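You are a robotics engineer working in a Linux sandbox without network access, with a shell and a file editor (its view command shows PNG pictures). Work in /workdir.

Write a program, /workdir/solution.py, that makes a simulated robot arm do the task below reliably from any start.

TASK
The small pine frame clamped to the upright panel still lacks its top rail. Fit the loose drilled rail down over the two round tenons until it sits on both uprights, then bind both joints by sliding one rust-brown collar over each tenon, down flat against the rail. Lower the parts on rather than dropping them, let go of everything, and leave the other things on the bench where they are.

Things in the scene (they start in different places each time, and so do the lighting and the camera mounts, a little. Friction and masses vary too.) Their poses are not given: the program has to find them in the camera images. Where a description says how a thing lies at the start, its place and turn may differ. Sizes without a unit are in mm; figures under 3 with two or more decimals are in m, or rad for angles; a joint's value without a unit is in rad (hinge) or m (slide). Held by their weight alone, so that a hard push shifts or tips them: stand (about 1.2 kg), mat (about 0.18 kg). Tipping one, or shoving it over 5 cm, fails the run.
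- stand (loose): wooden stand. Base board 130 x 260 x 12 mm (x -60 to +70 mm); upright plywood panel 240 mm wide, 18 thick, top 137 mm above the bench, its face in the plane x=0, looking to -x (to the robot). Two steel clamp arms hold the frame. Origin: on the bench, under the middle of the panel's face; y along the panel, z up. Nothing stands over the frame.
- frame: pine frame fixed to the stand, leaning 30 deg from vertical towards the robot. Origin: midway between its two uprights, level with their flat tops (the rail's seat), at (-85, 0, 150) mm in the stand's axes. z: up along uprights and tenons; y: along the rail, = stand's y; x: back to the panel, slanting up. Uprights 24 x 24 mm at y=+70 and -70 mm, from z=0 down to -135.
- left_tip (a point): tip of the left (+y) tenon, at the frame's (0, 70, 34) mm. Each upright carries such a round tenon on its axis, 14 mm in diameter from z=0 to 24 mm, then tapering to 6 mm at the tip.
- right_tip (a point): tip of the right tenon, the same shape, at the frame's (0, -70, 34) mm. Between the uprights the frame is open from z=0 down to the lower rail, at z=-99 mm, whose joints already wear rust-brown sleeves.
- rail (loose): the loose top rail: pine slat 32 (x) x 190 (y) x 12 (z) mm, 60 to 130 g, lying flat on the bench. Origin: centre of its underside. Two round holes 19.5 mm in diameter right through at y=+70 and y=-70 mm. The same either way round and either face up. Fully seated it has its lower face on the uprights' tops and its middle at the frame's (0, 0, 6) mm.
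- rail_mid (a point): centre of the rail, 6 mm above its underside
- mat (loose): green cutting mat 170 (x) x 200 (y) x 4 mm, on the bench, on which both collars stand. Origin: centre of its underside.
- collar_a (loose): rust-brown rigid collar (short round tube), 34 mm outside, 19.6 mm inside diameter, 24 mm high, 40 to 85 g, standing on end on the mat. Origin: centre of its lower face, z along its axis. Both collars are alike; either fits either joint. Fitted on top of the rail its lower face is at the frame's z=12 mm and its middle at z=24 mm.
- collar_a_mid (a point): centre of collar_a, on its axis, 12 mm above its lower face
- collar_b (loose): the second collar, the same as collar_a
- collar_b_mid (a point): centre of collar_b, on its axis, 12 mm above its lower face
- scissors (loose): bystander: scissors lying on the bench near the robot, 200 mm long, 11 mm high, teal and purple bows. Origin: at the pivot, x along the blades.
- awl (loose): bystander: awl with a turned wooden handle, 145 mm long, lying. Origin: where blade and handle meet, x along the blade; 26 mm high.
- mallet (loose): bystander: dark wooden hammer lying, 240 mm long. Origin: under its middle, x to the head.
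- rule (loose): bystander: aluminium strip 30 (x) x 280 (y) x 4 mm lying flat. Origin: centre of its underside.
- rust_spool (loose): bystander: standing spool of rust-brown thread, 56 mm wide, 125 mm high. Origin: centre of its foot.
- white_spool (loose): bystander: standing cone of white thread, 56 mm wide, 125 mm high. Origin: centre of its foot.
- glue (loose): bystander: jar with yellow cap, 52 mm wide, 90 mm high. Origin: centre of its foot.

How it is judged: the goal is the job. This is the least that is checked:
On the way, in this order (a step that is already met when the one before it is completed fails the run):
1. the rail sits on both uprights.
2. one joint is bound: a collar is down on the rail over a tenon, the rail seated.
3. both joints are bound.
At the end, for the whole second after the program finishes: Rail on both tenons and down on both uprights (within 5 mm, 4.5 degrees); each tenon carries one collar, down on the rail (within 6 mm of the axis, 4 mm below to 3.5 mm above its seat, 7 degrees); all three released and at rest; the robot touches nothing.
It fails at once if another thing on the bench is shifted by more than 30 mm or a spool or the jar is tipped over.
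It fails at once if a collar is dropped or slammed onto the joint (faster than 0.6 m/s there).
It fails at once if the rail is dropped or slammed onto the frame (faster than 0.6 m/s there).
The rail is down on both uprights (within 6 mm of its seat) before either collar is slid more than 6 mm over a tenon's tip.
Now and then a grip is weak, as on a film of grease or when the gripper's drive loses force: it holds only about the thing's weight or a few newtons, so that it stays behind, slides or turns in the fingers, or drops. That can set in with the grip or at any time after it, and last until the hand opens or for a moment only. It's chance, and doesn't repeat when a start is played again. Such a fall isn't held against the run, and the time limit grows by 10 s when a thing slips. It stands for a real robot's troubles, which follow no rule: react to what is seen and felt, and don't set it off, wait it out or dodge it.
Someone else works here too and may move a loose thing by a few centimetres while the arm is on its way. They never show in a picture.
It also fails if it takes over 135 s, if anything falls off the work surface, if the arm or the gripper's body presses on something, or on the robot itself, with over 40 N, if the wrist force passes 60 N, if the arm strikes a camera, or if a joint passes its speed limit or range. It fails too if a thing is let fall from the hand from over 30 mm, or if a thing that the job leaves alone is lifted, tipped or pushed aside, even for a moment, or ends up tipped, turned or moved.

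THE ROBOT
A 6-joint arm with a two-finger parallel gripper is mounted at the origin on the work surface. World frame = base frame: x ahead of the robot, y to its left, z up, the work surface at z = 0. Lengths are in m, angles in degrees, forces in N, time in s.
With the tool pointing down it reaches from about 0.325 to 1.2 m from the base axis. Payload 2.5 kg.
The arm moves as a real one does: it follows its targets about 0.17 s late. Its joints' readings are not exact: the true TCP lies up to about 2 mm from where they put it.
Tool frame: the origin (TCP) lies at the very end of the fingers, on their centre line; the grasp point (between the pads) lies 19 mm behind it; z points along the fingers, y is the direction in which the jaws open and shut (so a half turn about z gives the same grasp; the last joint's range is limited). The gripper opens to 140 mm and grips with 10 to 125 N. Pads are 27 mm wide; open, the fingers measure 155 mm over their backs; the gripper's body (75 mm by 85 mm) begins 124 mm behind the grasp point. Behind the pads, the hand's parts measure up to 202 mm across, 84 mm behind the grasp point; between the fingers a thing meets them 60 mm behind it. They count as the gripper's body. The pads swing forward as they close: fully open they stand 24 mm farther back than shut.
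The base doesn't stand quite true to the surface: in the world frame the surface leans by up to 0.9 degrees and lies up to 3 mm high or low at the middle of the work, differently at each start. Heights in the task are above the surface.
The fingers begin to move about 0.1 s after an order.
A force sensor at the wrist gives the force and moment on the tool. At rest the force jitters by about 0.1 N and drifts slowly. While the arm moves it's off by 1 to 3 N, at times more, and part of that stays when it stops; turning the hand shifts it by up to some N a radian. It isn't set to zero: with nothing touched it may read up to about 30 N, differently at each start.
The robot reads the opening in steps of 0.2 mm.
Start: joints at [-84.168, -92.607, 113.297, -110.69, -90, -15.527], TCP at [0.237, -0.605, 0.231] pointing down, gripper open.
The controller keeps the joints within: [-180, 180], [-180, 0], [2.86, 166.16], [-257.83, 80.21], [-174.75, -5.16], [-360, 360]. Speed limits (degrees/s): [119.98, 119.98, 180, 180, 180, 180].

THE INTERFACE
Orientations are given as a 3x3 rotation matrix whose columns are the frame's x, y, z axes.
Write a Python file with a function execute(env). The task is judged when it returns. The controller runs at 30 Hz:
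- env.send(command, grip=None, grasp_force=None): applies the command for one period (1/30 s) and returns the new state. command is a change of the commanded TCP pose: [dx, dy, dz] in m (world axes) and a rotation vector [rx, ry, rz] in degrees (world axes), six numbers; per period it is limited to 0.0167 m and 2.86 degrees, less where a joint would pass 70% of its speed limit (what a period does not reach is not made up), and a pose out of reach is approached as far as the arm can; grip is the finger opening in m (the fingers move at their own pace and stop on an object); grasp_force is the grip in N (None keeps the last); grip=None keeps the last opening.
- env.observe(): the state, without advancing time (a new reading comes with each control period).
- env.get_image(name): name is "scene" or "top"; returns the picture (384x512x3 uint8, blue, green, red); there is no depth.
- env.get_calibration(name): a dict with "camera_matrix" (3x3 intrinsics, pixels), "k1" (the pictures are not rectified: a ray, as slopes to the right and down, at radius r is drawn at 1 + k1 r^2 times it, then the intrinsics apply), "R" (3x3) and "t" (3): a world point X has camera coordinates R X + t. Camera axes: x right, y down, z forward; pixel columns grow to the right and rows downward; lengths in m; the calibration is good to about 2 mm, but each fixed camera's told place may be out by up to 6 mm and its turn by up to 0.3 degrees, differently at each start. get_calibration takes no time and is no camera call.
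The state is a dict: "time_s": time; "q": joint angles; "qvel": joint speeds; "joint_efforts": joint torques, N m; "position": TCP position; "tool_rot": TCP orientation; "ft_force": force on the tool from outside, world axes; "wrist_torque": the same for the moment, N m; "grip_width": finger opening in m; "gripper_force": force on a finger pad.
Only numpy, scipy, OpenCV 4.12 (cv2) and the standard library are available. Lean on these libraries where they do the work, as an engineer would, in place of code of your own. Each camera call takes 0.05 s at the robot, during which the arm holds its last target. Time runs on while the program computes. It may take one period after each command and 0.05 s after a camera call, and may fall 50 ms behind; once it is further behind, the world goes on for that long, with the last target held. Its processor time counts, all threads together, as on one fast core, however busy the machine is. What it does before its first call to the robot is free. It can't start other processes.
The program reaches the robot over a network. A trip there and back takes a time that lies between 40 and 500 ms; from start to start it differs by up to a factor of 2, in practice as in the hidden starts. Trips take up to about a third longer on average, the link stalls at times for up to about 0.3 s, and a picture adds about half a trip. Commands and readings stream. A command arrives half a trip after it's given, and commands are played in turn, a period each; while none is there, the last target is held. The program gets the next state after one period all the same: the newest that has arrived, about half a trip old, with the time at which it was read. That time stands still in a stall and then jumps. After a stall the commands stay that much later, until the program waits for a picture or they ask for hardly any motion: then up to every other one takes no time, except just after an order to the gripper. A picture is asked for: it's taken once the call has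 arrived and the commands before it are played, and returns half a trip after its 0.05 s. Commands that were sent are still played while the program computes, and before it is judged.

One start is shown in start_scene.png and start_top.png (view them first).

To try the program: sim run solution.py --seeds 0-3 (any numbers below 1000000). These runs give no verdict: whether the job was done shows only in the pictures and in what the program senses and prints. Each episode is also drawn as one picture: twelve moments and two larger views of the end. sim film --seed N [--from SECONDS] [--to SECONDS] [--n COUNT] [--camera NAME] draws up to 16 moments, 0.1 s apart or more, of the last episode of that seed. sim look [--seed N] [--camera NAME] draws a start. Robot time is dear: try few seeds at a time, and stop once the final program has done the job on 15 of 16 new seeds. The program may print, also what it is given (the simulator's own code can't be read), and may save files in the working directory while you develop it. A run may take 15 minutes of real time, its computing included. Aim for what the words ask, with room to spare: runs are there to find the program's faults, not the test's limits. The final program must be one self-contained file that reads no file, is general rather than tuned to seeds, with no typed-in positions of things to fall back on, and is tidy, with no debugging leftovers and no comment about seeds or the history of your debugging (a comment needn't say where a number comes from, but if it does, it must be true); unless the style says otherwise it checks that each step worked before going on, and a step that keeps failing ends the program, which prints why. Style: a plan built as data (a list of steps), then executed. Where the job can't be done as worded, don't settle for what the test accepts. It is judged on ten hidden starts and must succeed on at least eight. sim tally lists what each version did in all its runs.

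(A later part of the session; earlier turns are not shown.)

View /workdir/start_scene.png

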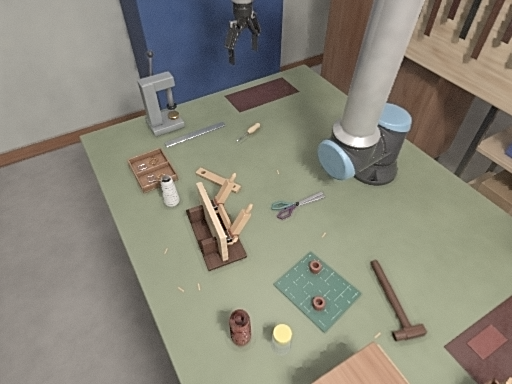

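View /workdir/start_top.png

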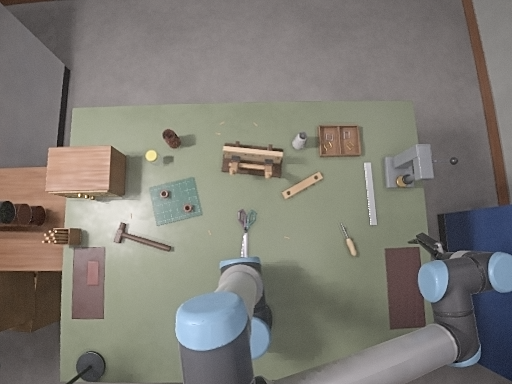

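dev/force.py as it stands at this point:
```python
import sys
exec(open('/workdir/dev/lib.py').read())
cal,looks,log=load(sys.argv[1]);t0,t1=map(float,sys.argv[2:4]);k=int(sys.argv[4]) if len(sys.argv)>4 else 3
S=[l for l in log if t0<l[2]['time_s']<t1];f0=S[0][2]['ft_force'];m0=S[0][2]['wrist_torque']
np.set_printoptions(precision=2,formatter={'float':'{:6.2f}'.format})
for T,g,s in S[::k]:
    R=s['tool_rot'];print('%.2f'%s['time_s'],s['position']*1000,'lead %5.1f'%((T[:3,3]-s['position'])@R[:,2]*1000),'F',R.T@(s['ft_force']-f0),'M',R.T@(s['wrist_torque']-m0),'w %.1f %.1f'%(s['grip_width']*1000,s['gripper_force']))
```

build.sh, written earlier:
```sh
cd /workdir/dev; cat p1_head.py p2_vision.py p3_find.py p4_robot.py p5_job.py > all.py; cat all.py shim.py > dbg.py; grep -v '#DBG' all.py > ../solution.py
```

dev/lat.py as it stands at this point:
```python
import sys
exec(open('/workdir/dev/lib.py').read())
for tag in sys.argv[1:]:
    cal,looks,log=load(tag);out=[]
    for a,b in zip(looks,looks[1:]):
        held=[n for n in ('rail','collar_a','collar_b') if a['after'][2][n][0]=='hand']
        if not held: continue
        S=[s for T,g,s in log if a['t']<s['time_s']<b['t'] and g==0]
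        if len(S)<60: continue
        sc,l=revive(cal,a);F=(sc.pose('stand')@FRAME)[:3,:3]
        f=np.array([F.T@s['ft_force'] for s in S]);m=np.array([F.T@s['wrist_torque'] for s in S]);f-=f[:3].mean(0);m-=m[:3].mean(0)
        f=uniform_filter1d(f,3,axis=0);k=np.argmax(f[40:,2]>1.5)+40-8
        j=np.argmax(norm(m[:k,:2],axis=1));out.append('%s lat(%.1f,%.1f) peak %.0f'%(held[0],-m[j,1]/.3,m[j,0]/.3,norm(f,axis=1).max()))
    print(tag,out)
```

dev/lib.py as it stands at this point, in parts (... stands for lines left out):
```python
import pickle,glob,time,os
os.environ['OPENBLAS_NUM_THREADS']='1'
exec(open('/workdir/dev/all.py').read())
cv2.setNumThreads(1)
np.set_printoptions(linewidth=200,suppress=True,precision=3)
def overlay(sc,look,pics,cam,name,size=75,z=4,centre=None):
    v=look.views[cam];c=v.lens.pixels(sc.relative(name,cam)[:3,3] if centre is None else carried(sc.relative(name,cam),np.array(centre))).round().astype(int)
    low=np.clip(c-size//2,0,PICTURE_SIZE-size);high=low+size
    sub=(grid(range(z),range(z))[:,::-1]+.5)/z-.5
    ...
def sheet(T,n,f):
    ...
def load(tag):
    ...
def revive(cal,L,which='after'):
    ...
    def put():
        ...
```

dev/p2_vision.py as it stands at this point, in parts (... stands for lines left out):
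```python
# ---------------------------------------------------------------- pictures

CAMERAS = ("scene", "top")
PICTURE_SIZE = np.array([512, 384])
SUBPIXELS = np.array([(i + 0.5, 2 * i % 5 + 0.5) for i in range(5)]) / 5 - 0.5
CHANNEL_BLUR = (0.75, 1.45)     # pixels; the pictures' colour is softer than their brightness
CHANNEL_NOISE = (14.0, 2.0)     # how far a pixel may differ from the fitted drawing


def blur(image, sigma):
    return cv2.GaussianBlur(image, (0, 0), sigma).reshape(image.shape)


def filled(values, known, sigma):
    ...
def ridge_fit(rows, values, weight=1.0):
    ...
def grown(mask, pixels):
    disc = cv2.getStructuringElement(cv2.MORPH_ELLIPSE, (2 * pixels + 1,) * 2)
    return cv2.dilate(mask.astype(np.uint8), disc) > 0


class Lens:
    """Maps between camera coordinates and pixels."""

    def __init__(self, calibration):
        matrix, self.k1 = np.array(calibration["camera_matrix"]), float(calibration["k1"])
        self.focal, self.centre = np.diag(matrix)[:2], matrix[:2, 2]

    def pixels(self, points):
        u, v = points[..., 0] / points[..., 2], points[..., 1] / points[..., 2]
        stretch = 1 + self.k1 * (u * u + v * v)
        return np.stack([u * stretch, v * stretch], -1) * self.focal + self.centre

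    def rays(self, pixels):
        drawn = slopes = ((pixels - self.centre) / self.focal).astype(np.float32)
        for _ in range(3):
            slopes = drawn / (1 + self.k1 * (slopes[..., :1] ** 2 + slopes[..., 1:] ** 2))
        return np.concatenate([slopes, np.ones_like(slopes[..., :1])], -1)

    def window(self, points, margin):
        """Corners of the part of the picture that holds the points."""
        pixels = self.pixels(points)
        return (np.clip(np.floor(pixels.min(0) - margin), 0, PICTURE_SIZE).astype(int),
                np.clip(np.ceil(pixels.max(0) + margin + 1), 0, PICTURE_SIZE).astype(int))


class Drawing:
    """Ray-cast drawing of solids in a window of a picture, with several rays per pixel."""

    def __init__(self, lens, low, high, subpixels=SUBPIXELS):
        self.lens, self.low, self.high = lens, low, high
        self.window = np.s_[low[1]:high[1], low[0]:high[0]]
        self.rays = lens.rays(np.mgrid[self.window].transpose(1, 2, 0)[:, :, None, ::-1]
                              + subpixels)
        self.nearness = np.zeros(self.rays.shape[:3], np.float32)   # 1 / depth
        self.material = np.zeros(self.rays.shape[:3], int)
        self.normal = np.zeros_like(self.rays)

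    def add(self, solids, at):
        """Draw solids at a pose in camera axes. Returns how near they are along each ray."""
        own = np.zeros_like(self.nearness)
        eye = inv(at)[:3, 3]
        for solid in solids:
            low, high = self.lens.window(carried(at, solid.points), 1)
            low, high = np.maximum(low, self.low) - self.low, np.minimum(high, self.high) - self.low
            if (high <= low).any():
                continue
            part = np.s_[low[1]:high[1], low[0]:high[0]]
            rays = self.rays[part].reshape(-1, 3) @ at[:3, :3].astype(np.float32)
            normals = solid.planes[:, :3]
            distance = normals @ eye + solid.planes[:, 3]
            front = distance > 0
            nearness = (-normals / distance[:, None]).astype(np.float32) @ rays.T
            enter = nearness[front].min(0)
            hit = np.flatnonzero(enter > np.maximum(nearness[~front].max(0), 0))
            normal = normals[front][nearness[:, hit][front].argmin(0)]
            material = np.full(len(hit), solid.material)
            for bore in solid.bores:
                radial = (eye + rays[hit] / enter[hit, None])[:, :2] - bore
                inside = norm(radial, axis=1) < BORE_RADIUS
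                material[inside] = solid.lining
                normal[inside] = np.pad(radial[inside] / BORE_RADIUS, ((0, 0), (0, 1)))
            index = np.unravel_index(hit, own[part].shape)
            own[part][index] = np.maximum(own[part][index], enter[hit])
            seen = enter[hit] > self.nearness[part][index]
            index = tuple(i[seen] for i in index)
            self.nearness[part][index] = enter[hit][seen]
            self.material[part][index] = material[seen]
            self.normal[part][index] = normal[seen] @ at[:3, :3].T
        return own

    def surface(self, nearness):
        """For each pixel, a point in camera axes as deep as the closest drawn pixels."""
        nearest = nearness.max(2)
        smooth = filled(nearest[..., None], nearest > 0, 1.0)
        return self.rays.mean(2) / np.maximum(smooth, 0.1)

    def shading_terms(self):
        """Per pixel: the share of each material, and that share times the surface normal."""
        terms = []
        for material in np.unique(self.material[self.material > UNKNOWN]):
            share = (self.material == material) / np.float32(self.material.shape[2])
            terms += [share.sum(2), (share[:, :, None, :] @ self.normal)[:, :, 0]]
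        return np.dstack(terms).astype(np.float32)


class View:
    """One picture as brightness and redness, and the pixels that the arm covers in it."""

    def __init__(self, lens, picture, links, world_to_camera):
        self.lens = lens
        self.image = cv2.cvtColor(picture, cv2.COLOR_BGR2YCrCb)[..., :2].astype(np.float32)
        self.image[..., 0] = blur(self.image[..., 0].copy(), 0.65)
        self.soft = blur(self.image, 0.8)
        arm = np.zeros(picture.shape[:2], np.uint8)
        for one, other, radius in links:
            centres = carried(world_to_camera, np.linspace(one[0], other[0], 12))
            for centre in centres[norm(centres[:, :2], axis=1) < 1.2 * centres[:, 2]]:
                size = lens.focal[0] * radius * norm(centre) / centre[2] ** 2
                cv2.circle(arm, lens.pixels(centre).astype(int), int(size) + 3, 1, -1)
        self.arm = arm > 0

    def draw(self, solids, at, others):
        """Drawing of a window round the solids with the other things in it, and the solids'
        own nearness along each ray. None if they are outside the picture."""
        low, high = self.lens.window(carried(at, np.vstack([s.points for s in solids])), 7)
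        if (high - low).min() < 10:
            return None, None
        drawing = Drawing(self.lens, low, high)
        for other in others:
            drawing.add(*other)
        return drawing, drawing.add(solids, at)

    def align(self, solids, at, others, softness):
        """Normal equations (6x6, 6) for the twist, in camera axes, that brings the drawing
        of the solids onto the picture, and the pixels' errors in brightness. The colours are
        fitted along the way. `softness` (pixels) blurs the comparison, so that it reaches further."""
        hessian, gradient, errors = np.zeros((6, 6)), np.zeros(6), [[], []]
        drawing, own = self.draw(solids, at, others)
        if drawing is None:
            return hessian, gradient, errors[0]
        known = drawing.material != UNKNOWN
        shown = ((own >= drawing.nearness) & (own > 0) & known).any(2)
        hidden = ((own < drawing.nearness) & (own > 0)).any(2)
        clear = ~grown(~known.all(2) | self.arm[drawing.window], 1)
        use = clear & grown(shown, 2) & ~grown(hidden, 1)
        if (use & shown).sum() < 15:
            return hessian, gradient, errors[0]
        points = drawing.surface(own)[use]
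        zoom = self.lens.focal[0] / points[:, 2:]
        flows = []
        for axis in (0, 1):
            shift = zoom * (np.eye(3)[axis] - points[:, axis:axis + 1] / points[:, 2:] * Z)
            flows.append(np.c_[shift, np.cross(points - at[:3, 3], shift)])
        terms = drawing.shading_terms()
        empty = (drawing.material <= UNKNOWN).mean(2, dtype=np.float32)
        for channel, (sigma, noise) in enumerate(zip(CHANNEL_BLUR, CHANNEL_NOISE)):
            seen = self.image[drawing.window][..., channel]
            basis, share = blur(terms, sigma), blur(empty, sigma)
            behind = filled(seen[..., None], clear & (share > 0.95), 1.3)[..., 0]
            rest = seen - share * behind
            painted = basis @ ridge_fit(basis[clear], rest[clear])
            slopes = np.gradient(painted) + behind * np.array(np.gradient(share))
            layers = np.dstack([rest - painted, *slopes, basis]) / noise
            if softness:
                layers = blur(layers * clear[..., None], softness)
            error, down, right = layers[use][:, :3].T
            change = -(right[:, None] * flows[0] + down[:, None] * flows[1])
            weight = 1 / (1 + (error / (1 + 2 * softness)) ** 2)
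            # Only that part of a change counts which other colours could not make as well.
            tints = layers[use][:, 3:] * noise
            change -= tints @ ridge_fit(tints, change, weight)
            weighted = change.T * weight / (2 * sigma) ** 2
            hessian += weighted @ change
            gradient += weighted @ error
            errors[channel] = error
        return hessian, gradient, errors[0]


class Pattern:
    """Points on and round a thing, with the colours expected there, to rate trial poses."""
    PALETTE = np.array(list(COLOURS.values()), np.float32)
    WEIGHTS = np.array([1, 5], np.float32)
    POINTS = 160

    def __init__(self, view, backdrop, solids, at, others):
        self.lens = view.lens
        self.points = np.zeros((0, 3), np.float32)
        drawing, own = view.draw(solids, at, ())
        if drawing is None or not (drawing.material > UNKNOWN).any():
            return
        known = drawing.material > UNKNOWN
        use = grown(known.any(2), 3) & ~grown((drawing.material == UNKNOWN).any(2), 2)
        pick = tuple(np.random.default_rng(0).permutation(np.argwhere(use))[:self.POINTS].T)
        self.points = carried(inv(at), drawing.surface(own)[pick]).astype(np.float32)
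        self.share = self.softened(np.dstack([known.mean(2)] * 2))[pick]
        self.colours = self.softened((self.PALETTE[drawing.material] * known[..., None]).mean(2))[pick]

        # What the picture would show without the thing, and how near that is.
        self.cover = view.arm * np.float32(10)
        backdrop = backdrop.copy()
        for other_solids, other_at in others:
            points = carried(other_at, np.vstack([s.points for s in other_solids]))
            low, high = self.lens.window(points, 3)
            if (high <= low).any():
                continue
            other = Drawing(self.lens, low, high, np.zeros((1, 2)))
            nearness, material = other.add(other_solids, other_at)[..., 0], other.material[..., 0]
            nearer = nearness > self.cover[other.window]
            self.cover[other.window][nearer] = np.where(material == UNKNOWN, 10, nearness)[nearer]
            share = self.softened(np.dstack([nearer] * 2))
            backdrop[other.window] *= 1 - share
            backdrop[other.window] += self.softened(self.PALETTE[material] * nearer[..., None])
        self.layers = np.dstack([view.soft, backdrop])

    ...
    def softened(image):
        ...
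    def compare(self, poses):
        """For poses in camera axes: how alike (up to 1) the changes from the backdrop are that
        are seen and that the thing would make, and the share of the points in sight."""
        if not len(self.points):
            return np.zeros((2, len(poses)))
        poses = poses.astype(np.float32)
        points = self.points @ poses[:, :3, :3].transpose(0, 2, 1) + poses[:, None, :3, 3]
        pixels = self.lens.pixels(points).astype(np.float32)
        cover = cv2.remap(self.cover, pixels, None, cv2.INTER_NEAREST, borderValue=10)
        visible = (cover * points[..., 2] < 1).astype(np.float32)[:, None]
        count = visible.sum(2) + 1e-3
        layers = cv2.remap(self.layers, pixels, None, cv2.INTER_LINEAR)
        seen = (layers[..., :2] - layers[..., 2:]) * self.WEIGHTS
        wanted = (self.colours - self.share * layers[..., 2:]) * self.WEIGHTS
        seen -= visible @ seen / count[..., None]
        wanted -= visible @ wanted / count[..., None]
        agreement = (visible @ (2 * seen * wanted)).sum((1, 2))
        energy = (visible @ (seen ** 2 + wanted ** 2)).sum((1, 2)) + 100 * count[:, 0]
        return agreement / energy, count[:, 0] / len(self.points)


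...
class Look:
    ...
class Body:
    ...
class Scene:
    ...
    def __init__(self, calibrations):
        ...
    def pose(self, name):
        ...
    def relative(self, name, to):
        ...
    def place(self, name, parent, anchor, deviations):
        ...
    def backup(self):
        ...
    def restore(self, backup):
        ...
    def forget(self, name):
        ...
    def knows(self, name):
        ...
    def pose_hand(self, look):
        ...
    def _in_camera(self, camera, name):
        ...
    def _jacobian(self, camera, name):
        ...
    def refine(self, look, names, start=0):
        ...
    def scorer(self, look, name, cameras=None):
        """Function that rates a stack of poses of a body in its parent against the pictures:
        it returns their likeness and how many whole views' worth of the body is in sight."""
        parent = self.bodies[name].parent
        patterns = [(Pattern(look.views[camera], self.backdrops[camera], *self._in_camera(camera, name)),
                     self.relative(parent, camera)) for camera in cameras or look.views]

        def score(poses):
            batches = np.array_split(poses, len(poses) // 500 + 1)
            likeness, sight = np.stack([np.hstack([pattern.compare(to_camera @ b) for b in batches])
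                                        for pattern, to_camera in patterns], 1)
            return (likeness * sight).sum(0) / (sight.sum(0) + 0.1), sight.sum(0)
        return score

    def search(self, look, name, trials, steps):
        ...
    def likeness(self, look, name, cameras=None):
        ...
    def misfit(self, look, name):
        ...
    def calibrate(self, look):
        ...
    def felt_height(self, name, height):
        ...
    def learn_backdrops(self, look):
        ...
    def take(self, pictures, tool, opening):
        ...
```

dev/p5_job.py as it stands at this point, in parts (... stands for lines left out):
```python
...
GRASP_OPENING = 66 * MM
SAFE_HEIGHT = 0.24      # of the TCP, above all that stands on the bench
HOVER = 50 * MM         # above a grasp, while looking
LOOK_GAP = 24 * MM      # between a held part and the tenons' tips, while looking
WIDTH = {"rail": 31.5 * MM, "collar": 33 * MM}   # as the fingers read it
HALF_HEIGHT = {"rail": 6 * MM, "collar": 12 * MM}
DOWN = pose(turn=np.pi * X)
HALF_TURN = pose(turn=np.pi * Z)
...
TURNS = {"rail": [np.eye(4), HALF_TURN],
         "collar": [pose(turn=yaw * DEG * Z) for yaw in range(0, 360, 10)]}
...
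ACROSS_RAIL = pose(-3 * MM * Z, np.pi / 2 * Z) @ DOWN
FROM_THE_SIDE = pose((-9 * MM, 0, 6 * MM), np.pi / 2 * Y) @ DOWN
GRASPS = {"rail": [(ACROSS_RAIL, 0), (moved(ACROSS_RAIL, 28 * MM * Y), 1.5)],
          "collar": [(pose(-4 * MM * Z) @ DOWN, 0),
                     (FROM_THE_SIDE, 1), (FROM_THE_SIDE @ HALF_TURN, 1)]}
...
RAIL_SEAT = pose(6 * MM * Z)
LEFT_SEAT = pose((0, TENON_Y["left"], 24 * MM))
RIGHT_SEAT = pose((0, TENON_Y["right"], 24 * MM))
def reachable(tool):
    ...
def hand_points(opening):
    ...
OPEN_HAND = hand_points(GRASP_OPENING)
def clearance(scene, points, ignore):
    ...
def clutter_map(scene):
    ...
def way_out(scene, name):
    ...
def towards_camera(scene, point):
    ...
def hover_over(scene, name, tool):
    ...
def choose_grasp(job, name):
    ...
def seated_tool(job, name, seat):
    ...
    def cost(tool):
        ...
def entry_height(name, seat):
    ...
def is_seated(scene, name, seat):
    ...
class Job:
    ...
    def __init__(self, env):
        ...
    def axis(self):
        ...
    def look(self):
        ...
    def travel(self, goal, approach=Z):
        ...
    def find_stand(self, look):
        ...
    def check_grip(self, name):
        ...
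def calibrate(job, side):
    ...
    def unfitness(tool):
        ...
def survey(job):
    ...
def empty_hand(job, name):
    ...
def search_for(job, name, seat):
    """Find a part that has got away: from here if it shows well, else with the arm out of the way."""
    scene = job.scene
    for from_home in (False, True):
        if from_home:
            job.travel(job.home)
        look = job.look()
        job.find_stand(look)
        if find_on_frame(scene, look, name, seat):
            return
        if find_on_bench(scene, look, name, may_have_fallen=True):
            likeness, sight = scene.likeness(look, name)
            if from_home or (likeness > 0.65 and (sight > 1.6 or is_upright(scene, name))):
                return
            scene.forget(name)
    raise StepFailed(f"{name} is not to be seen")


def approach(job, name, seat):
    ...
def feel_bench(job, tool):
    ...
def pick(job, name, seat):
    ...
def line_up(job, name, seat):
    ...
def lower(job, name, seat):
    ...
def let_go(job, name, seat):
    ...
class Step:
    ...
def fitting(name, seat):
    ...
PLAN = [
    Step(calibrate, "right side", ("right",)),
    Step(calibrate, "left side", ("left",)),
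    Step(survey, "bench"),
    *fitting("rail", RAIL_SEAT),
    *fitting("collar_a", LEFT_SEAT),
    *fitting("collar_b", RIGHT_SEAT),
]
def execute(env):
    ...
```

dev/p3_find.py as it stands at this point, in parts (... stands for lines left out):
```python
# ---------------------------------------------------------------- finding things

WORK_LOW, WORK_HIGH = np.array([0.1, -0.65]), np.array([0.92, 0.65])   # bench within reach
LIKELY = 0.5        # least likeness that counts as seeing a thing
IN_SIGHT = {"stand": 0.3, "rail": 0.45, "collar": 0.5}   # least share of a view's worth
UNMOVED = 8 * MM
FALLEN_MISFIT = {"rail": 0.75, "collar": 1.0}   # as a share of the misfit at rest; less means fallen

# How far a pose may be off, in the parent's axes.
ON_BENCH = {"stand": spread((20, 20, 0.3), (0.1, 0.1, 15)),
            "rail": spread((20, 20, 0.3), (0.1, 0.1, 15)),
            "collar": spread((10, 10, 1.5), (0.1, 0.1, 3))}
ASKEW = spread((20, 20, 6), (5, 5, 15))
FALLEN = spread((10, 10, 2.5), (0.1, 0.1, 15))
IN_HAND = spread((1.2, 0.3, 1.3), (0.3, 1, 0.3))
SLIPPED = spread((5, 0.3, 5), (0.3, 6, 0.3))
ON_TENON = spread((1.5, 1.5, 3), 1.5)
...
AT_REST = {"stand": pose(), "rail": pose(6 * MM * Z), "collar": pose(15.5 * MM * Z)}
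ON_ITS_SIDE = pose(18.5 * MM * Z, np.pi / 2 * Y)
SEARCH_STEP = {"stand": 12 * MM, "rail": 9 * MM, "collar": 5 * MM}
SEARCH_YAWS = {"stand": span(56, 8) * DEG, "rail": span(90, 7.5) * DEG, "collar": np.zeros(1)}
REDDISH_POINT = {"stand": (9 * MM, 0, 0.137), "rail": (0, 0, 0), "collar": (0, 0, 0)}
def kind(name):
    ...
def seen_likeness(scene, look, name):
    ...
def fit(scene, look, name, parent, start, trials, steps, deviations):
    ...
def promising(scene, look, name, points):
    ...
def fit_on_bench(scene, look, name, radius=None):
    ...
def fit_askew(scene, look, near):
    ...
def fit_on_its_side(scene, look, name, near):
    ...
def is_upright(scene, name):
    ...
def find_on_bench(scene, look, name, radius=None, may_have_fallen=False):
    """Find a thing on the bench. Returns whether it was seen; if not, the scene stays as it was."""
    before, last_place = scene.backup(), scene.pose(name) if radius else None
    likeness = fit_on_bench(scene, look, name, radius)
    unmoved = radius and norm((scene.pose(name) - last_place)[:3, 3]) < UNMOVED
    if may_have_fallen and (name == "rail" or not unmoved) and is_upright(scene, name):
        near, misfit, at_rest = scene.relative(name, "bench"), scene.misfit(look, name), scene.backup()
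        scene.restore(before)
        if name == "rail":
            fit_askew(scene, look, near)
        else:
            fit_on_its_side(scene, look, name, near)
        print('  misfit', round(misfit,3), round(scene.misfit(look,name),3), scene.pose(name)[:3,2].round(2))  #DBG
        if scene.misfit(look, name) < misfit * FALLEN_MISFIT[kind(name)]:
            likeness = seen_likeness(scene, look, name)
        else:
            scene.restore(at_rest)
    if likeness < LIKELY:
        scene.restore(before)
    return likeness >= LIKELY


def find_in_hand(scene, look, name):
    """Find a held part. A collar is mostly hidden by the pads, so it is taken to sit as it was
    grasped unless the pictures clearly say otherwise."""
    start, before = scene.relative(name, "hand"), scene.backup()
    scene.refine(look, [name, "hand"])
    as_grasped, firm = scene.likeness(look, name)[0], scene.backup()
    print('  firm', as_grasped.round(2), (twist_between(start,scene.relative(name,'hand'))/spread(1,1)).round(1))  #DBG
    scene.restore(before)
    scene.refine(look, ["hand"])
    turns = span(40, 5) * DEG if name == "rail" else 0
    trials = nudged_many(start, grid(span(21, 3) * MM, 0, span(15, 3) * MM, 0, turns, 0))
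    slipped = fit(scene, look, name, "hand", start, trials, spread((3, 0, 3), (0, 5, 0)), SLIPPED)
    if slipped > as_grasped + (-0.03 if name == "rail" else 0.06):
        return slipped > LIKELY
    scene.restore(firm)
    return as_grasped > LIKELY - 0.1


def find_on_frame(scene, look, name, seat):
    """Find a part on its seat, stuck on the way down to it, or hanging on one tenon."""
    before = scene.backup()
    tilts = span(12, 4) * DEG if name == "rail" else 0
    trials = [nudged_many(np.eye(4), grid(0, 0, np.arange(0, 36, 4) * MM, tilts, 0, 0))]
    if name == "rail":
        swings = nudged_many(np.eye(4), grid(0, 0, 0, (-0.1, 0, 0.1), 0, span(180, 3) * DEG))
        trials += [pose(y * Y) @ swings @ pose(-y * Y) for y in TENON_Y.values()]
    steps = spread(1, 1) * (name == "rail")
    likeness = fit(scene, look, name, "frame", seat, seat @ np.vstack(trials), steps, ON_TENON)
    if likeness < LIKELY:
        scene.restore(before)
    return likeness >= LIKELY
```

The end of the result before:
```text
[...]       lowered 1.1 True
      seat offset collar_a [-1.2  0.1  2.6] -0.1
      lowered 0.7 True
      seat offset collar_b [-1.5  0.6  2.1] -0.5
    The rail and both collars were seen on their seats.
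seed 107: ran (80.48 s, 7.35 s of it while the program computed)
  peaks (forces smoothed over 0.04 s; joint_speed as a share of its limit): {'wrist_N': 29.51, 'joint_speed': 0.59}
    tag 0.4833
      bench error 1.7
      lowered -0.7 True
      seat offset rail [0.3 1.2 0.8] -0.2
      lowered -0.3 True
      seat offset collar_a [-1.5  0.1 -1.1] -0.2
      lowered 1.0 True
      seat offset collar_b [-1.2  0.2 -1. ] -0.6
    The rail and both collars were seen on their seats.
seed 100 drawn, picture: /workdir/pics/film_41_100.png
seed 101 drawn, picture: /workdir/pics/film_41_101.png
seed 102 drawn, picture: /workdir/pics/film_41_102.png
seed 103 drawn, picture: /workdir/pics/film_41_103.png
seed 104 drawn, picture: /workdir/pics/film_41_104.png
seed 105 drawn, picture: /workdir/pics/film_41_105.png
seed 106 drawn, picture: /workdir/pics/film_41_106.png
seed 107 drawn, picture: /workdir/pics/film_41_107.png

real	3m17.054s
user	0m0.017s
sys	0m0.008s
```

```bash
cd /workdir; sed -n '/^seed 103: ran/,/line_up (rail)/p' dev/o.txt; grep -E 'find (rail|stand|collar_.) ' dev/o.txt | awk '{k=substr($2,1,4)" "$3; if($4<0.64) print}' ; python3 dev/lat.py 0.4276 0.4607 0.4571 0.4484 0.4765 0.4774 0.4789 0.4833; python3 - <<'E'
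exec(open('/workdir/dev/lib.py').read())
T=[]
for tag,t0,t1 in (('0.4484',12,26),('0.4571',12,34)):
    cal,looks,log=load(tag)
    for L in looks:
        if t0<L['t']<t1:
            sc,l=revive(cal,L)
            T+=[overlay(sc,l,L['pics'],c,'hand',100,4,(0,0,.04)) for c in CAMERAS]
sheet(T,4,'dev/a.png')
E
```

View /workdir/dev/a.png

```text
seed 103: ran (90.29 s, 10.52 s of it while the program computed)
  peaks (forces smoothed over 0.04 s; joint_speed as a share of its limit): {'wrist_N': 22.18, 'joint_speed': 0.59}; upsets: ['rail was moved 18 mm at 12.4 s']
  printed:
    tag 0.4484
    cal scene 0.86 [ 0.001  -0.0023  0.0013]
    cal top 0.85 [0.0002 0.012  0.0001]
      4.3 s  calibrate (right side): done
    cal scene 0.85 [ 0.0002 -0.0037  0.0026]
    cal top 0.86 [0. 0. 0.]
      7.9 s  calibrate (left side): done
      find stand bench 0.73 2.0 [600.7, -68.3, -0.0] [-0.0, -0.0, 8.1]
      find rail bench 0.75 2.0 [510.7, 344.5, 6.0] [0.0, 0.0, 8.3]
      find collar_a bench 0.77 1.93 [500.8, -305.9, 14.9] [0.0, 0.0, -0.9]
      find collar_b bench 0.74 2.0 [436.0, -399.3, 15.0] [0.0, 0.0, -0.6]
      7.9 s  survey (bench): done
      find rail bench 0.49 0.86 [510.7, 327.5, 6.0] [0.0, 0.0, 8.3]
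     14.5 s  pick (rail) failed: rail is no longer where it was
      find stand bench 0.79 2.0 [600.6, -68.4, 0.0] [-0.0, -0.0, 8.2]
      find rail frame 0.18 1.79 [54.7, 112.9, 2.9] [-7.3, -1.1, 125.6]
      find rail bench 0.51 0.89 [510.7, 327.6, 6.0] [0.0, -0.0, 8.2]
      find rail bench 0.48 0.94 [511.8, 327.2, 7.5] [6.5, -4.1, 5.3]
      misfit 0.441 0.571 [-0.07 -0.11  0.99]
      find stand bench 0.77 2.0 [600.7, -68.2, 0.1] [-0.1, -0.1, 8.0]
      find rail frame 0.3 1.64 [31.7, 6.9, 12.6] [-9.4, -2.5, 23.8]
      find rail bench 0.63 2.0 [510.5, 327.3, 6.0] [0.0, 0.0, 8.2]
      find rail bench 0.65 2.0 [510.6, 327.2, 7.1] [1.7, 1.5, 7.9]
      misfit 0.285 0.291 [ 0.02 -0.02  1.  ]
      find rail bench 0.57 1.01 [510.4, 327.7, 6.0] [0.0, 0.0, 8.0]
      shift [-0.1  0.4  0.1  0.   0.  -0.2]
      bench error 4.1
      width 0.031144 15.180307030677795
     37.2 s  pick (rail): done
      find stand bench 0.78 1.89 [600.9, -66.8, 0.0] [-0.1, -0.1, 8.1]
      firm 0.68 [-1.   0.   0.  -0.1 -0.4  0. ]
      find rail hand 0.68 1.63 [-2.7, 0.0, -3.2] [127.0, 127.1, 0.4]
      shift [ 1.9 -3.8  0.2 -0.5 -0.1 -0. ]
     40.8 s  line_up (rail): done
      find rail bench 0.54 0.84 [564.6, 254.0, 6.0] [0.0, 0.0, -14.0]
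      find collar_a frame 0.6 1.57 [-1.2, 70.7, 24.7] [-0.7, -0.3, -0.0]
      find rail hand 0.63 1.66 [1.7, -0.0, -3.0] [127.3, 127.1, -0.1]
      find collar_a hand 0.59 1.39 [1.4, -0.1, -4.5] [179.9, -0.0, 6.4]
      find collar_b hand 0.52 1.31 [0.9, 0.0, -3.5] [-179.8, -0.0, -8.3]
      find rail bench 0.49 0.86 [510.7, 327.5, 6.0] [0.0, 0.0, 8.3]
      find rail frame 0.18 1.79 [54.7, 112.9, 2.9] [-7.3, -1.1, 125.6]
      find rail bench 0.51 0.89 [510.7, 327.6, 6.0] [0.0, -0.0, 8.2]
      find rail bench 0.48 0.94 [511.8, 327.2, 7.5] [6.5, -4.1, 5.3]
      find rail frame 0.3 1.64 [31.7, 6.9, 12.6] [-9.4, -2.5, 23.8]
      find rail bench 0.63 2.0 [510.5, 327.3, 6.0] [0.0, 0.0, 8.2]
      find rail bench 0.57 1.01 [510.4, 327.7, 6.0] [0.0, 0.0, 8.0]
      find collar_b hand 0.63 1.1 [-2.0, -0.0, -7.3] [180.0, 0.1, -0.1]
      find collar_a frame 0.62 1.27 [-0.8, 70.8, 26.8] [-0.3, -0.6, -0.1]
      find rail hand 0.58 1.72 [3.0, 0.0, -1.5] [-127.2, -127.1, 0.2]
      find stand bench 0.63 1.58 [661.4, -10.6, -0.0] [0.0, -0.0, 5.4]
0.4276 ['rail lat(0.0,-0.1) peak 9', 'collar_a lat(-0.0,-0.1) peak 5', 'collar_b lat(0.1,0.0) peak 5']
0.4607 ['rail lat(-0.1,0.0) peak 6', 'collar_a lat(-0.1,0.0) peak 6', 'collar_b lat(-0.1,0.1) peak 5']
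0.4571 ['rail lat(-0.1,0.0) peak 2', 'collar_a lat(-0.1,-0.0) peak 2', 'collar_b lat(0.0,-0.1) peak 9']
0.4484 ['rail lat(-0.0,0.1) peak 6', 'collar_a lat(0.1,0.0) peak 11', 'collar_b lat(-0.5,-3.2) peak 4']
0.4765 ['rail lat(-0.1,-0.0) peak 6', 'collar_a lat(-0.1,0.0) peak 6', 'collar_b lat(0.1,-0.0) peak 3']
0.4774 ['rail lat(0.1,0.0) peak 8', 'collar_a lat(0.1,0.0) peak 3', 'collar_b lat(-0.1,-0.0) peak 2']
0.4789 ['rail lat(0.1,-0.1) peak 12', 'collar_a lat(-0.1,0.0) peak 6', 'collar_b lat(-0.1,-0.0) peak 11']
0.4833 ['rail lat(-0.0,-0.1) peak 10', 'collar_a lat(-0.1,0.0) peak 9', 'collar_b lat(0.0,0.1) peak 6']
```

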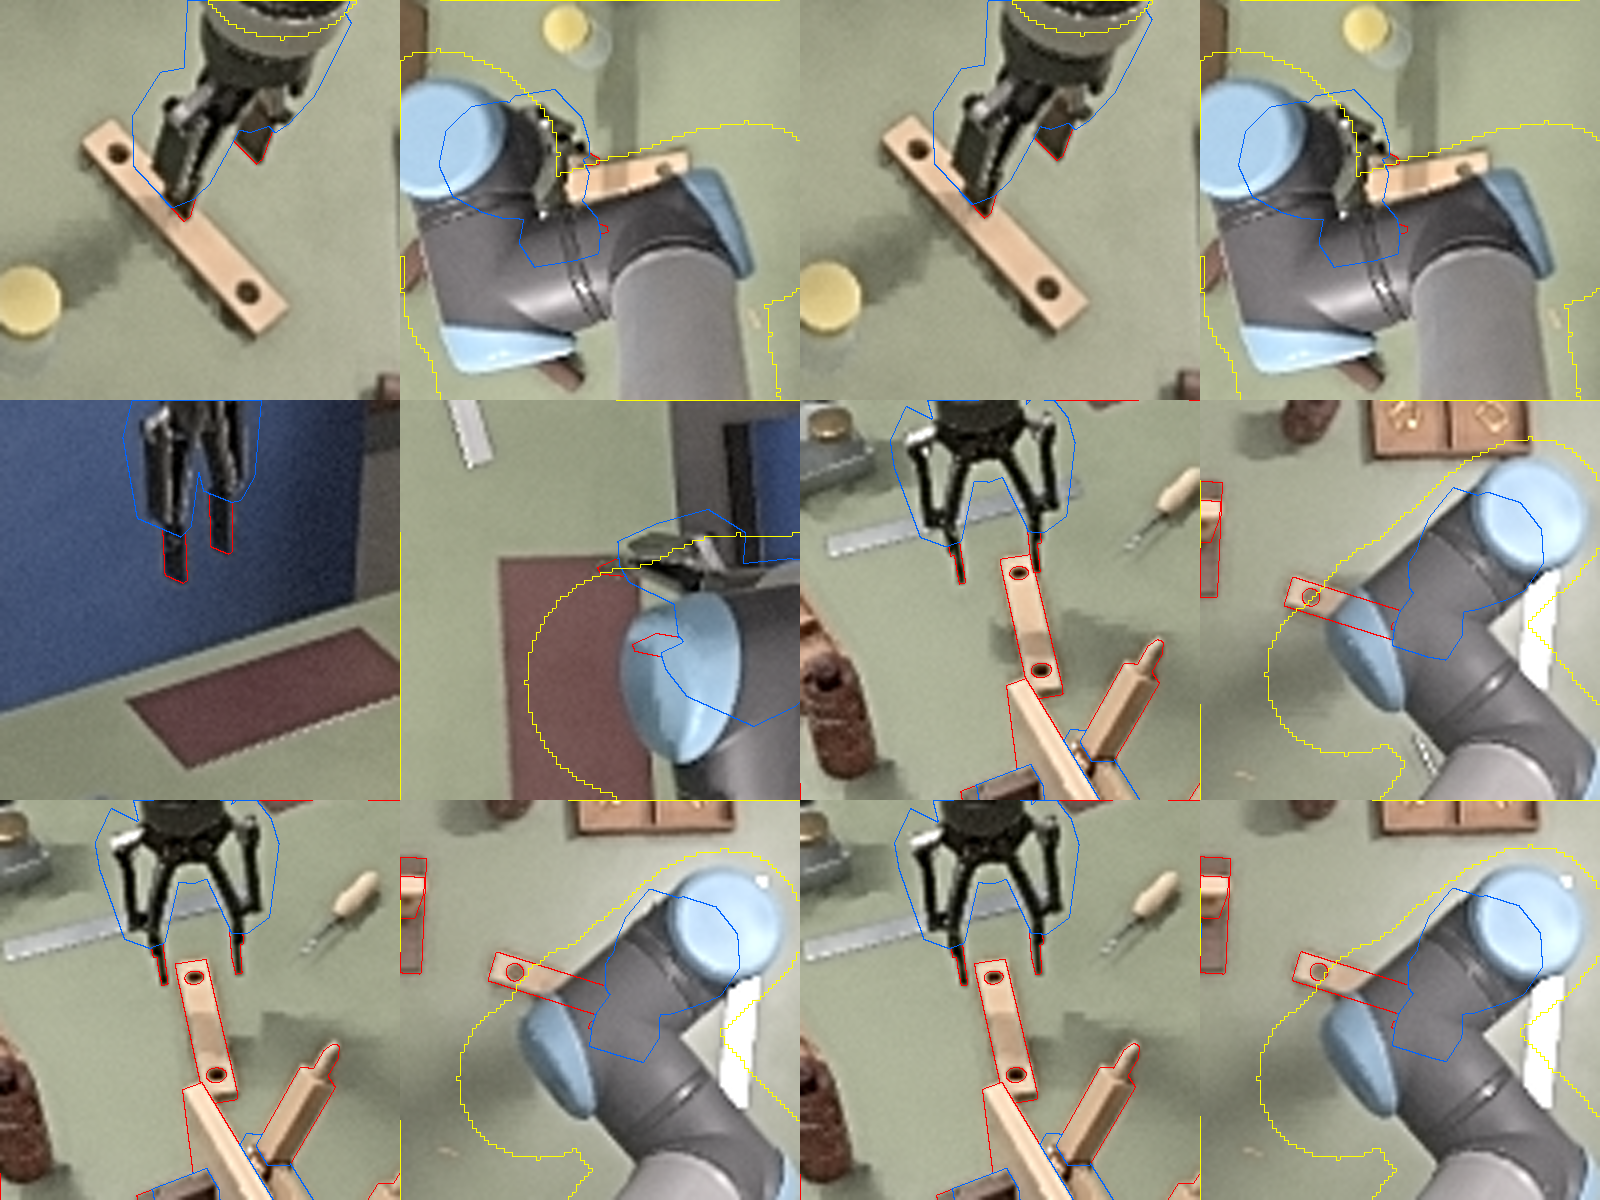

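```bash
cd /workdir; cat > dev/t11.py <<'E'
exec(open('/workdir/dev/lib.py').read())
src='\n'.join(l for l in open('/workdir/dev/all.py').read().split('\n') if '#DBG' not in l)
exec(src)
def old(cal,L,which):
    sc=Scene(cal);m,P,B=L[which];names=list(B)
    for i,n in enumerate(names):
        sc.bodies[n].parent,sc.bodies[n].anchor=B[n];sc.mean[sc.slot[n]]=m[6*i:6*i+6]
        for j,k in enumerate(names): sc.covariance[sc.slot[n],sc.slot[k]]=P[6*i:6*i+6,6*j:6*j+6]
    return sc,sc.take(L['pics'],L['tool'],L['opening'])
cases=[];absent=[]
for tag in 'L1 L2 0.4276 0.4607 0.4571 0.4484 0.4765 0.4774 0.4789 0.4833'.split():
    cal,looks,log=load(tag)
    s0=[L for L in looks if L['before'][2]['rail'][1] is not None][0]
    sc0,_=old(cal,s0,'before');l0=sc0.take(looks[0]['pics'],looks[0]['tool'],looks[0]['opening']);plain=dict(sc0.backdrops);sc0.learn_backdrops(l0);bd=sc0.backdrops;sc0.backdrops=plain
    gain=np.median(l0.views['top'].soft[120:300,130:400,0])/135
    cases+=[('survey '+n[:4],sc0,l0,n,gain) for n in ('stand','rail','collar_a','collar_b')]
    for L in looks[1:3]:
        sc,l=old(cal,L,'after');cases.append(('cal',sc,l,'hand',gain))
    for L in looks[3:]:
        sc,l=old(cal,L,'after');sc.backdrops=bd
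        for n in ('stand','rail','collar_a','collar_b'):
            p,a=L['after'][2][n];b=L['before'][2][n][1]
            if a is not None and (b is None or not np.allclose(a,b) or p=='hand'): cases.append((p+' '+n[:4],sc,l,n,gain))
            if p=='hand' and L['opening']>.02: absent.append((sc,l,n,gain))
P0=Pattern.PALETTE.copy()
for w,g in (((1,5),0),((1,5),1),((.6,5),1),((.4,5),1),((.25,5),1)):
    Pattern.WEIGHTS=np.array(w,np.float32);R={}
    for k,sc,l,n,gain in cases:
        Pattern.PALETTE=P0*np.float32([gain if g else 1,1]);R.setdefault(k,[]).append(sc.likeness(l,n)[0])
    for sc,l,n,gain in absent:
        Pattern.PALETTE=P0*np.float32([gain if g else 1,1]);b=sc.backup()
        seat=RAIL_SEAT if n=='rail' else LEFT_SEAT if n=='collar_a' else RIGHT_SEAT
        held=sc.pose(n);sc.place(n,'frame',seat,ON_TENON);R.setdefault('NOT seat '+n[:4],[]).append(sc.likeness(l,n)[0]);sc.restore(b)
        if n!='rail' or w[0]<.5:
            x=fit_on_bench(sc,l,n);R.setdefault('NOT bench '+n[:4],[]).append(x);sc.restore(b)
    print(w,g,'; '.join('%s %.2f/%.2f'%(k,max(v) if 'NOT' in k else min(v),np.median(v)) for k,v in R.items()))
E
python3 dev/t11.py; sed -n '/^seed 103: ran/,/^seed 104/p' dev/o.txt | tail -14; python3 dev/force.py 0.4484 80 88 4 | cut -c1-130
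```

```text
     77.6 s  pick (collar_b): done
      find stand bench 0.79 1.67 [602.8, -67.3, -0.0] [-0.2, -0.1, 8.1]
      firm 0.75 [ 0.5  0.   0.4  0.  -0.  -0. ]
      find collar_b hand 0.74 1.5 [2.1, 0.0, -3.7] [-179.9, 0.1, -6.4]
      shift [ 0.7 -0.3  0.3  0.  -0.   0.1]
     80.6 s  line_up (collar_b): done
      lowered 1.5 True
     85.8 s  lower (collar_b): done
      find stand bench 0.77 1.59 [603.6, -66.8, 0.0] [-0.2, -0.1, 8.2]
      find collar_b frame 0.75 1.78 [-1.3, -70.1, 23.8] [-0.8, 0.1, -0.1]
      seat offset collar_b [-1.3 -0.1 -0.2] -0.8
     88.5 s  let_go (collar_b): done
    The rail and both collars were seen on their seats.
seed 104: ran (76.38 s, 7.55 s of it while the program computed)
80.58 [493.58 -151.38 205.78] lead  -0.1 F [  0.00   0.00   0.00] M [  0.00   0.00   0.00] w 33.4 14.7
81.37 [493.57 -151.40 205.79] lead   2.2 F [  0.08  -0.02  -0.09] M [ -0.01  -0.01  -0.00] w 33.4 14.7
81.49 [493.57 -151.40 205.78] lead   9.9 F [ -0.03  -0.04   0.05] M [  0.01   0.01  -0.01] w 33.4 14.7
81.62 [493.59 -151.42 205.81] lead  17.4 F [  0.10  -0.09   0.00] M [  0.00  -0.01  -0.02] w 33.4 14.7
81.72 [493.61 -151.43 205.75] lead  19.0 F [  0.11  -0.01  -0.05] M [  0.01  -0.01   0.00] w 33.4 14.7
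81.91 [496.21 -151.38 202.19] lead  15.8 F [  0.07   0.15   0.22] M [ -0.01  -0.01  -0.00] w 33.4 14.7
82.03 [499.44 -151.09 197.11] lead  12.2 F [ -0.13   0.25   0.22] M [ -0.02  -0.02  -0.01] w 33.4 14.7
82.17 [502.64 -150.62 191.55] lead   8.1 F [ -0.27   0.68   0.59] M [ -0.01  -0.02  -0.00] w 33.4 14.7
82.32 [503.74 -150.48 189.71] lead   8.4 F [  0.30   0.09   0.18] M [ -0.01  -0.02  -0.00] w 33.4 14.7
82.45 [504.70 -150.39 188.17] lead   9.0 F [  0.06   0.07   0.00] M [ -0.00  -0.02  -0.00] w 33.4 14.7
82.58 [505.54 -150.30 186.72] lead   9.7 F [ -0.22  -0.03   0.46] M [  0.00  -0.01   0.00] w 33.4 14.7
82.72 [506.71 -150.15 184.70] lead   9.7 F [  0.07   0.10   0.58] M [ -0.01  -0.01  -0.01] w 33.4 14.7
82.81 [507.54 -150.05 183.31] lead  10.5 F [ -0.14   0.01   0.15] M [ -0.00  -0.00  -0.01] w 33.4 14.7
82.93 [508.66 -149.92 181.39] lead  10.7 F [  0.04  -0.05  -0.25] M [  0.00  -0.01  -0.01] w 33.4 14.7
83.03 [509.55 -149.77 179.80] lead  10.4 F [ -0.13   0.12   0.11] M [ -0.06  -0.03  -0.01] w 33.4 14.7
83.15 [510.64 -149.83 178.13] lead   8.5 F [ -0.57   2.64  -1.62] M [ -0.97  -0.17  -0.01] w 33.4 14.9
83.33 [512.26 -149.67 175.24] lead   5.2 F [ -1.03   2.30  -0.89] M [ -0.87  -0.27  -0.00] w 33.4 14.8
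83.42 [513.07 -149.57 173.82] lead   3.5 F [ -0.96   2.32  -0.49] M [ -0.87  -0.32  -0.00] w 33.4 14.8
83.61 [514.40 -149.35 171.44] lead   0.8 F [ -0.62   2.35  -0.30] M [ -0.87  -0.31  -0.01] w 33.4 14.8
83.78 [514.76 -149.31 170.90] lead   0.1 F [ -0.71   2.00  -0.41] M [ -0.78  -0.29  -0.01] w 33.4 14.8
83.85 [514.80 -149.31 170.84] lead   0.6 F [ -0.61   1.91  -0.51] M [ -0.77  -0.29  -0.01] w 33.4 14.8
83.97 [514.82 -149.31 170.82] lead   1.1 F [ -0.80   1.90  -0.47] M [ -0.76  -0.30   0.00] w 33.4 14.8
84.18 [514.84 -149.30 170.83] lead   1.3 F [ -0.73   1.93  -0.53] M [ -0.76  -0.28  -0.02] w 33.4 14.8
84.27 [514.87 -149.30 170.72] lead   1.3 F [ -0.87   1.89  -0.44] M [ -0.76  -0.28  -0.01] w 33.4 14.8
84.45 [515.18 -149.26 170.21] lead   1.0 F [ -0.73   1.92  -0.40] M [ -0.76  -0.28  -0.01] w 33.4 14.8
84.55 [515.33 -149.23 169.92] lead   1.2 F [ -0.84   2.03  -0.28] M [ -0.78  -0.28  -0.01] w 33.4 14.8
84.64 [515.42 -149.21 169.80] lead   1.3 F [ -0.60   2.06  -0.42] M [ -0.77  -0.28  -0.01] w 33.4 14.8
84.79 [515.48 -149.21 169.65] lead   1.2 F [ -0.71   1.90  -0.39] M [ -0.77  -0.29  -0.00] w 33.4 14.8
84.98 [515.74 -149.20 169.25] lead   1.0 F [ -0.76   2.04  -0.40] M [ -0.77  -0.28  -0.01] w 33.4 14.8
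85.12 [515.94 -149.16 168.90] lead   1.1 F [ -0.68   2.10  -0.43] M [ -0.79  -0.28  -0.02] w 33.4 14.8
85.25 [516.06 -149.17 168.74] lead   1.3 F [ -0.63   2.06  -0.37] M [ -0.79  -0.28  -0.01] w 33.4 14.8
85.34 [516.11 -149.15 168.60] lead   1.3 F [ -0.63   1.91  -0.49] M [ -0.78  -0.28  -0.02] w 33.4 14.8
85.52 [516.33 -149.12 168.20] lead   1.1 F [ -0.60   1.95  -0.37] M [ -0.77  -0.28  -0.01] w 33.4 14.8
85.63 [516.52 -149.10 167.89] lead   1.2 F [ -1.22   1.89  -1.35] M [ -0.77  -0.44  -0.01] w 33.4 14.9
85.78 [516.67 -149.14 167.74] lead  -0.1 F [ -1.29   1.21  -3.78] M [ -0.49  -0.52  -0.00] w 33.4 15.0
85.91 [516.79 -149.16 167.72] lead  -0.1 F [ -1.11   0.99  -4.76] M [ -0.35  -0.42  -0.02] w 33.4 15.1
86.05 [517.04 -149.19 167.60] lead  -0.4 F [ -0.26   0.37  -7.49] M [ -0.15  -0.15  -0.02] w 33.4 15.2
86.17 [517.32 -149.29 167.59] lead  -0.5 F [  0.45   0.52  -7.62] M [ -0.16   0.09  -0.03] w 33.4 15.2
86.25 [516.99 -149.22 167.69] lead  -0.3 F [  0.64  -0.35  -0.23] M [  0.07   0.12   0.01] w 35.7 0.0
86.42 [516.65 -148.89 167.68] lead  -0.7 F [  0.37   0.01  -0.29] M [ -0.01   0.07  -0.01] w 52.9 0.0
86.54 [516.60 -148.92 167.75] lead -15.0 F [  0.28   0.04  -0.29] M [ -0.02   0.08  -0.01] w 52.9 0.0
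86.72 [516.61 -148.89 167.78] lead -34.9 F [  0.29   0.06  -0.31] M [ -0.01   0.08  -0.00] w 52.9 0.0
86.82 [516.60 -148.93 167.79] lead -53.0 F [  0.19   0.01  -0.44] M [ -0.00   0.09  -0.01] w 52.9 0.0
86.96 [515.00 -149.01 170.17] lead -67.4 F [  0.52   0.49   0.73] M [ -0.01   0.08  -0.01] w 52.9 0.0
87.10 [507.90 -150.06 182.53] lead -65.5 F [ -0.50  -0.26   0.51] M [ -0.01   0.07  -0.01] w 52.9 0.0
87.25 [499.86 -151.32 201.44] lead -45.6 F [ -0.96  -0.37  -0.63] M [  0.00  -0.01  -0.01] w 52.9 0.0
87.38 [497.50 -151.66 219.33] lead -28.9 F [ -0.43   1.01   0.67] M [  0.01   0.04  -0.01] w 52.9 0.0
Traceback (most recent call last):
  File "/workdir/dev/t11.py", line 33, in <module>
    held=sc.pose(n);sc.place(n,'frame',seat,ON_TENON);R.setdefault('NOT seat '+n[:4],[]).append(sc.likeness(l,n)[0]);sc.restore(b)
  File "<string>", line 491, in pose
  File "<string>", line 47, in nudged
TypeError: 'NoneType' object is not subscriptable
```

```bash
cd /workdir; sed -i 's/held=sc.pose(n);//' dev/t11.py; python3 dev/t11.py
```

```text
(1, 5) 0 survey stan 0.72/0.73; survey rail 0.78/0.82; survey coll 0.73/0.78; cal 0.78/0.87; bench rail 0.54/0.68; bench stan 0.61/0.72; hand rail 0.57/0.71; frame rail 0.65/0.73; bench coll 0.66/0.75; hand coll 0.50/0.70; frame coll 0.60/0.67; NOT seat rail 0.29/0.15; NOT seat coll 0.35/0.14; NOT bench coll 0.50/0.00
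(1, 5) 1 survey stan 0.65/0.70; survey rail 0.79/0.83; survey coll 0.73/0.78; cal 0.78/0.86; bench rail 0.60/0.72; bench stan 0.54/0.70; hand rail 0.54/0.71; frame rail 0.63/0.73; bench coll 0.66/0.75; hand coll 0.45/0.65; frame coll 0.57/0.67; NOT seat rail 0.34/0.19; NOT seat coll 0.44/0.20; NOT bench coll 0.56/0.00
(0.6, 5) 1 survey stan 0.70/0.76; survey rail 0.81/0.85; survey coll 0.78/0.81; cal 0.73/0.80; bench rail 0.68/0.79; bench stan 0.63/0.75; hand rail 0.67/0.77; frame rail 0.72/0.78; bench coll 0.69/0.79; hand coll 0.54/0.70; frame coll 0.60/0.65; NOT seat rail 0.31/0.18; NOT seat coll 0.38/0.22; NOT bench coll 0.41/0.00
(0.4, 5) 1 survey stan 0.74/0.80; survey rail 0.82/0.86; survey coll 0.79/0.83; cal 0.65/0.71; bench rail 0.73/0.81; bench stan 0.70/0.79; hand rail 0.73/0.80; frame rail 0.76/0.80; bench coll 0.70/0.81; hand coll 0.59/0.72; frame coll 0.60/0.64; NOT seat rail 0.29/0.18; NOT bench rail 0.53/0.39; NOT seat coll 0.35/0.20; NOT bench coll 0.46/0.00
(0.25, 5) 1 survey stan 0.77/0.84; survey rail 0.83/0.87; survey coll 0.80/0.84; cal 0.49/0.55; bench rail 0.75/0.82; bench stan 0.72/0.81; hand rail 0.77/0.83; frame rail 0.78/0.82; bench coll 0.71/0.82; hand coll 0.61/0.74; frame coll 0.58/0.64; NOT seat rail 0.28/0.18; NOT bench rail 0.53/0.39; NOT seat coll 0.37/0.21; NOT bench coll 0.47/0.00
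```

```bash
cd /workdir; python3 - <<'E'
exec(open('/workdir/dev/ed.py').read())
edit('p2_vision.py','''    WEIGHTS = np.array([1, 5], np.float32)
    POINTS''','''    POINTS''','''    def __init__(self, view, backdrop, solids, at, others):
        self.lens = view.lens''','''    def __init__(self, view, weights, backdrop, solids, at, others):
        self.lens, self.weights = view.lens, weights''',
'layers[..., 2:]) * self.WEIGHTS\n        wanted','layers[..., 2:]) * self.weights\n        wanted',
'layers[..., 2:]) * self.WEIGHTS\n        seen','layers[..., 2:]) * self.weights\n        seen',
'''CHANNEL_NOISE = (14.0, 2.0)''','''# Weights of the channels in the coarse search. Redness is proof against shadows, but the pads
# are grey.
WOOD_WEIGHTS, PAD_WEIGHTS = np.float32([0.45, 5]), np.float32([1, 5])
CHANNEL_NOISE = (14.0, 2.0)''',
'''        patterns = [(Pattern(look.views[camera], self.backdrops[camera], *self._in_camera(camera, name)),
''','''        weights = PAD_WEIGHTS if name == "hand" else WOOD_WEIGHTS
        patterns = [(Pattern(look.views[camera], weights, self.backdrops[camera],
                             *self._in_camera(camera, name)),
''')
edit('p5_job.py','Pattern.WEIGHTS','PAD_WEIGHTS','likeness > 0.65','likeness > 0.68')
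edit('p3_find.py','LIKELY = 0.5        # least likeness that counts as seeing a thing','''LIKELY = {"bench": 0.58, "frame": 0.5, "hand": 0.45}     # least likeness that counts as seen''',
'''    if likeness < LIKELY:
        scene.restore(before)
    return likeness >= LIKELY


def find_in_hand''','''    if likeness < LIKELY["bench"]:
        scene.restore(before)
    return likeness >= LIKELY["bench"]


def find_in_hand''','return slipped > LIKELY','return slipped > LIKELY["hand"]','as_grasped > LIKELY - 0.1','as_grasped > LIKELY["hand"]',
'''    if likeness < LIKELY:
        scene.restore(before)
    return likeness >= LIKELY
''','''    if likeness < LIKELY["frame"]:
        scene.restore(before)
    return likeness >= LIKELY["frame"]
''')
s=open('/workdir/dev/t11.py').read()
s=s[:s.index('P0=')]+'''
R={};_sl=seen_likeness;last=[0]
def seen_likeness(*a): last[0]=_sl(*a);return last[0]
for k,sc,l,n,gain in cases: R.setdefault(k,[]).append(sc.likeness(l,n)[0])
for sc,l,n,gain in absent:
    b=sc.backup();seat=RAIL_SEAT if n=='rail' else LEFT_SEAT if n=='collar_a' else RIGHT_SEAT
    if n!='rail': find_on_frame(sc,l,n,seat);R.setdefault('NOT frame '+n[:4],[]).append(last[0]);sc.restore(b)
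    find_on_bench(sc,l,n,may_have_fallen=True);R.setdefault('NOT bench '+n[:4],[]).append(last[0]);sc.restore(b)
for k,sc,l,n,gain in cases:
    b=sc.backup()
    if k=='bench rail': find_on_frame(sc,l,n,RAIL_SEAT);R.setdefault('NOT frame rail',[]).append(last[0])
    if k=='frame rail' or k=='frame coll':
        seat=RAIL_SEAT if n=='rail' else LEFT_SEAT if n=='collar_a' else RIGHT_SEAT
        sc.place(n,'frame',seat,ON_TENON);ok=find_on_frame(sc,l,n,seat) and is_seated(sc,n,seat);R.setdefault('ok '+k,[]).append(ok);R.setdefault('NOT z '+k,[]).append(1000*abs((sc.relative(n,'frame')-seat)[2,3]))
    sc.restore(b)
for k,v in R.items(): print('%s %.2f/%.2f'%(k,max(v) if 'NOT' in k else min(v),np.median(v)),len(v))
# in-hand fits from the state before the look, with the collar's assumed place offset as by a slip
E=[]
for tag in '0.4276 0.4607 0.4571 0.4484 0.4765 0.4774 0.4789 0.4833'.split():
    cal,looks,log=load(tag)
    for L in looks:
        for n in ('collar_a','collar_b'):
            if L['before'][2][n][0]=='hand':
                row=[]
                for off in ((0,0),(2,-4),(4,-7),(-5,0),(0,-10)):
                    sc,l=old(cal,L,'before');true=sc.relative(n,'hand');sc.place(n,'hand',moved(true,np.array([off[0],0,off[1]])*MM),IN_HAND)
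                    find_on_bench(sc,l,'stand',.024);ok=find_in_hand(sc,l,n);row+=[(sc.relative(n,'hand')-true)[0,3]*1000 if ok else 99]
                E.append(row)
print(np.array(E).round(1).T)
'''
open('/workdir/dev/t11.py','w').write(s)
E
sh dev/build.sh; python3 dev/t11.py
```

```text
survey stan 0.77/0.81 10
survey rail 0.82/0.86 10
survey coll 0.79/0.83 20
cal 0.78/0.87 20
bench rail 0.70/0.79 16
bench stan 0.69/0.78 68
hand rail 0.73/0.80 10
frame rail 0.78/0.80 10
bench coll 0.70/0.81 30
hand coll 0.60/0.73 20
frame coll 0.61/0.64 6
NOT bench rail 0.57/0.41 10
NOT frame coll 0.80/0.56 21
NOT bench coll 0.52/0.26 21
NOT frame rail 0.38/0.11 16
ok frame rail 1.00/1.00 10
NOT z frame rail 2.01/1.40 10
ok frame coll 1.00/1.00 6
NOT z frame coll 2.88/2.04 6
[[-0.1 -0.1  1.   0.9  0.3  0.6  1.   0.5  0.1 -1.  -0.3 -0.5 -0.2 -0.7 -0.4 -0.7]
 [ 1.7  1.6  2.4  2.5  1.9  2.2  2.7  2.4  1.8  0.9  1.6  1.4  1.9  1.3  1.6  1.1]
 [ 3.6  3.5  3.9  4.   3.5  3.8  3.3  4.5  3.5  2.7  3.5  3.4  3.6  3.1  3.4  2.7]
 [-3.4 -3.9  2.6  1.9  2.6  3.5  3.4 -3.7  3.7 -0.9  1.5 -4.8 -4.4 -5.  -4.3 -4.6]
 [ 1.   0.8  2.8  1.4  2.3  3.1  3.2  2.5  0.8 -0.9  0.6  1.6  0.6  0.1  0.6  0.3]]
```

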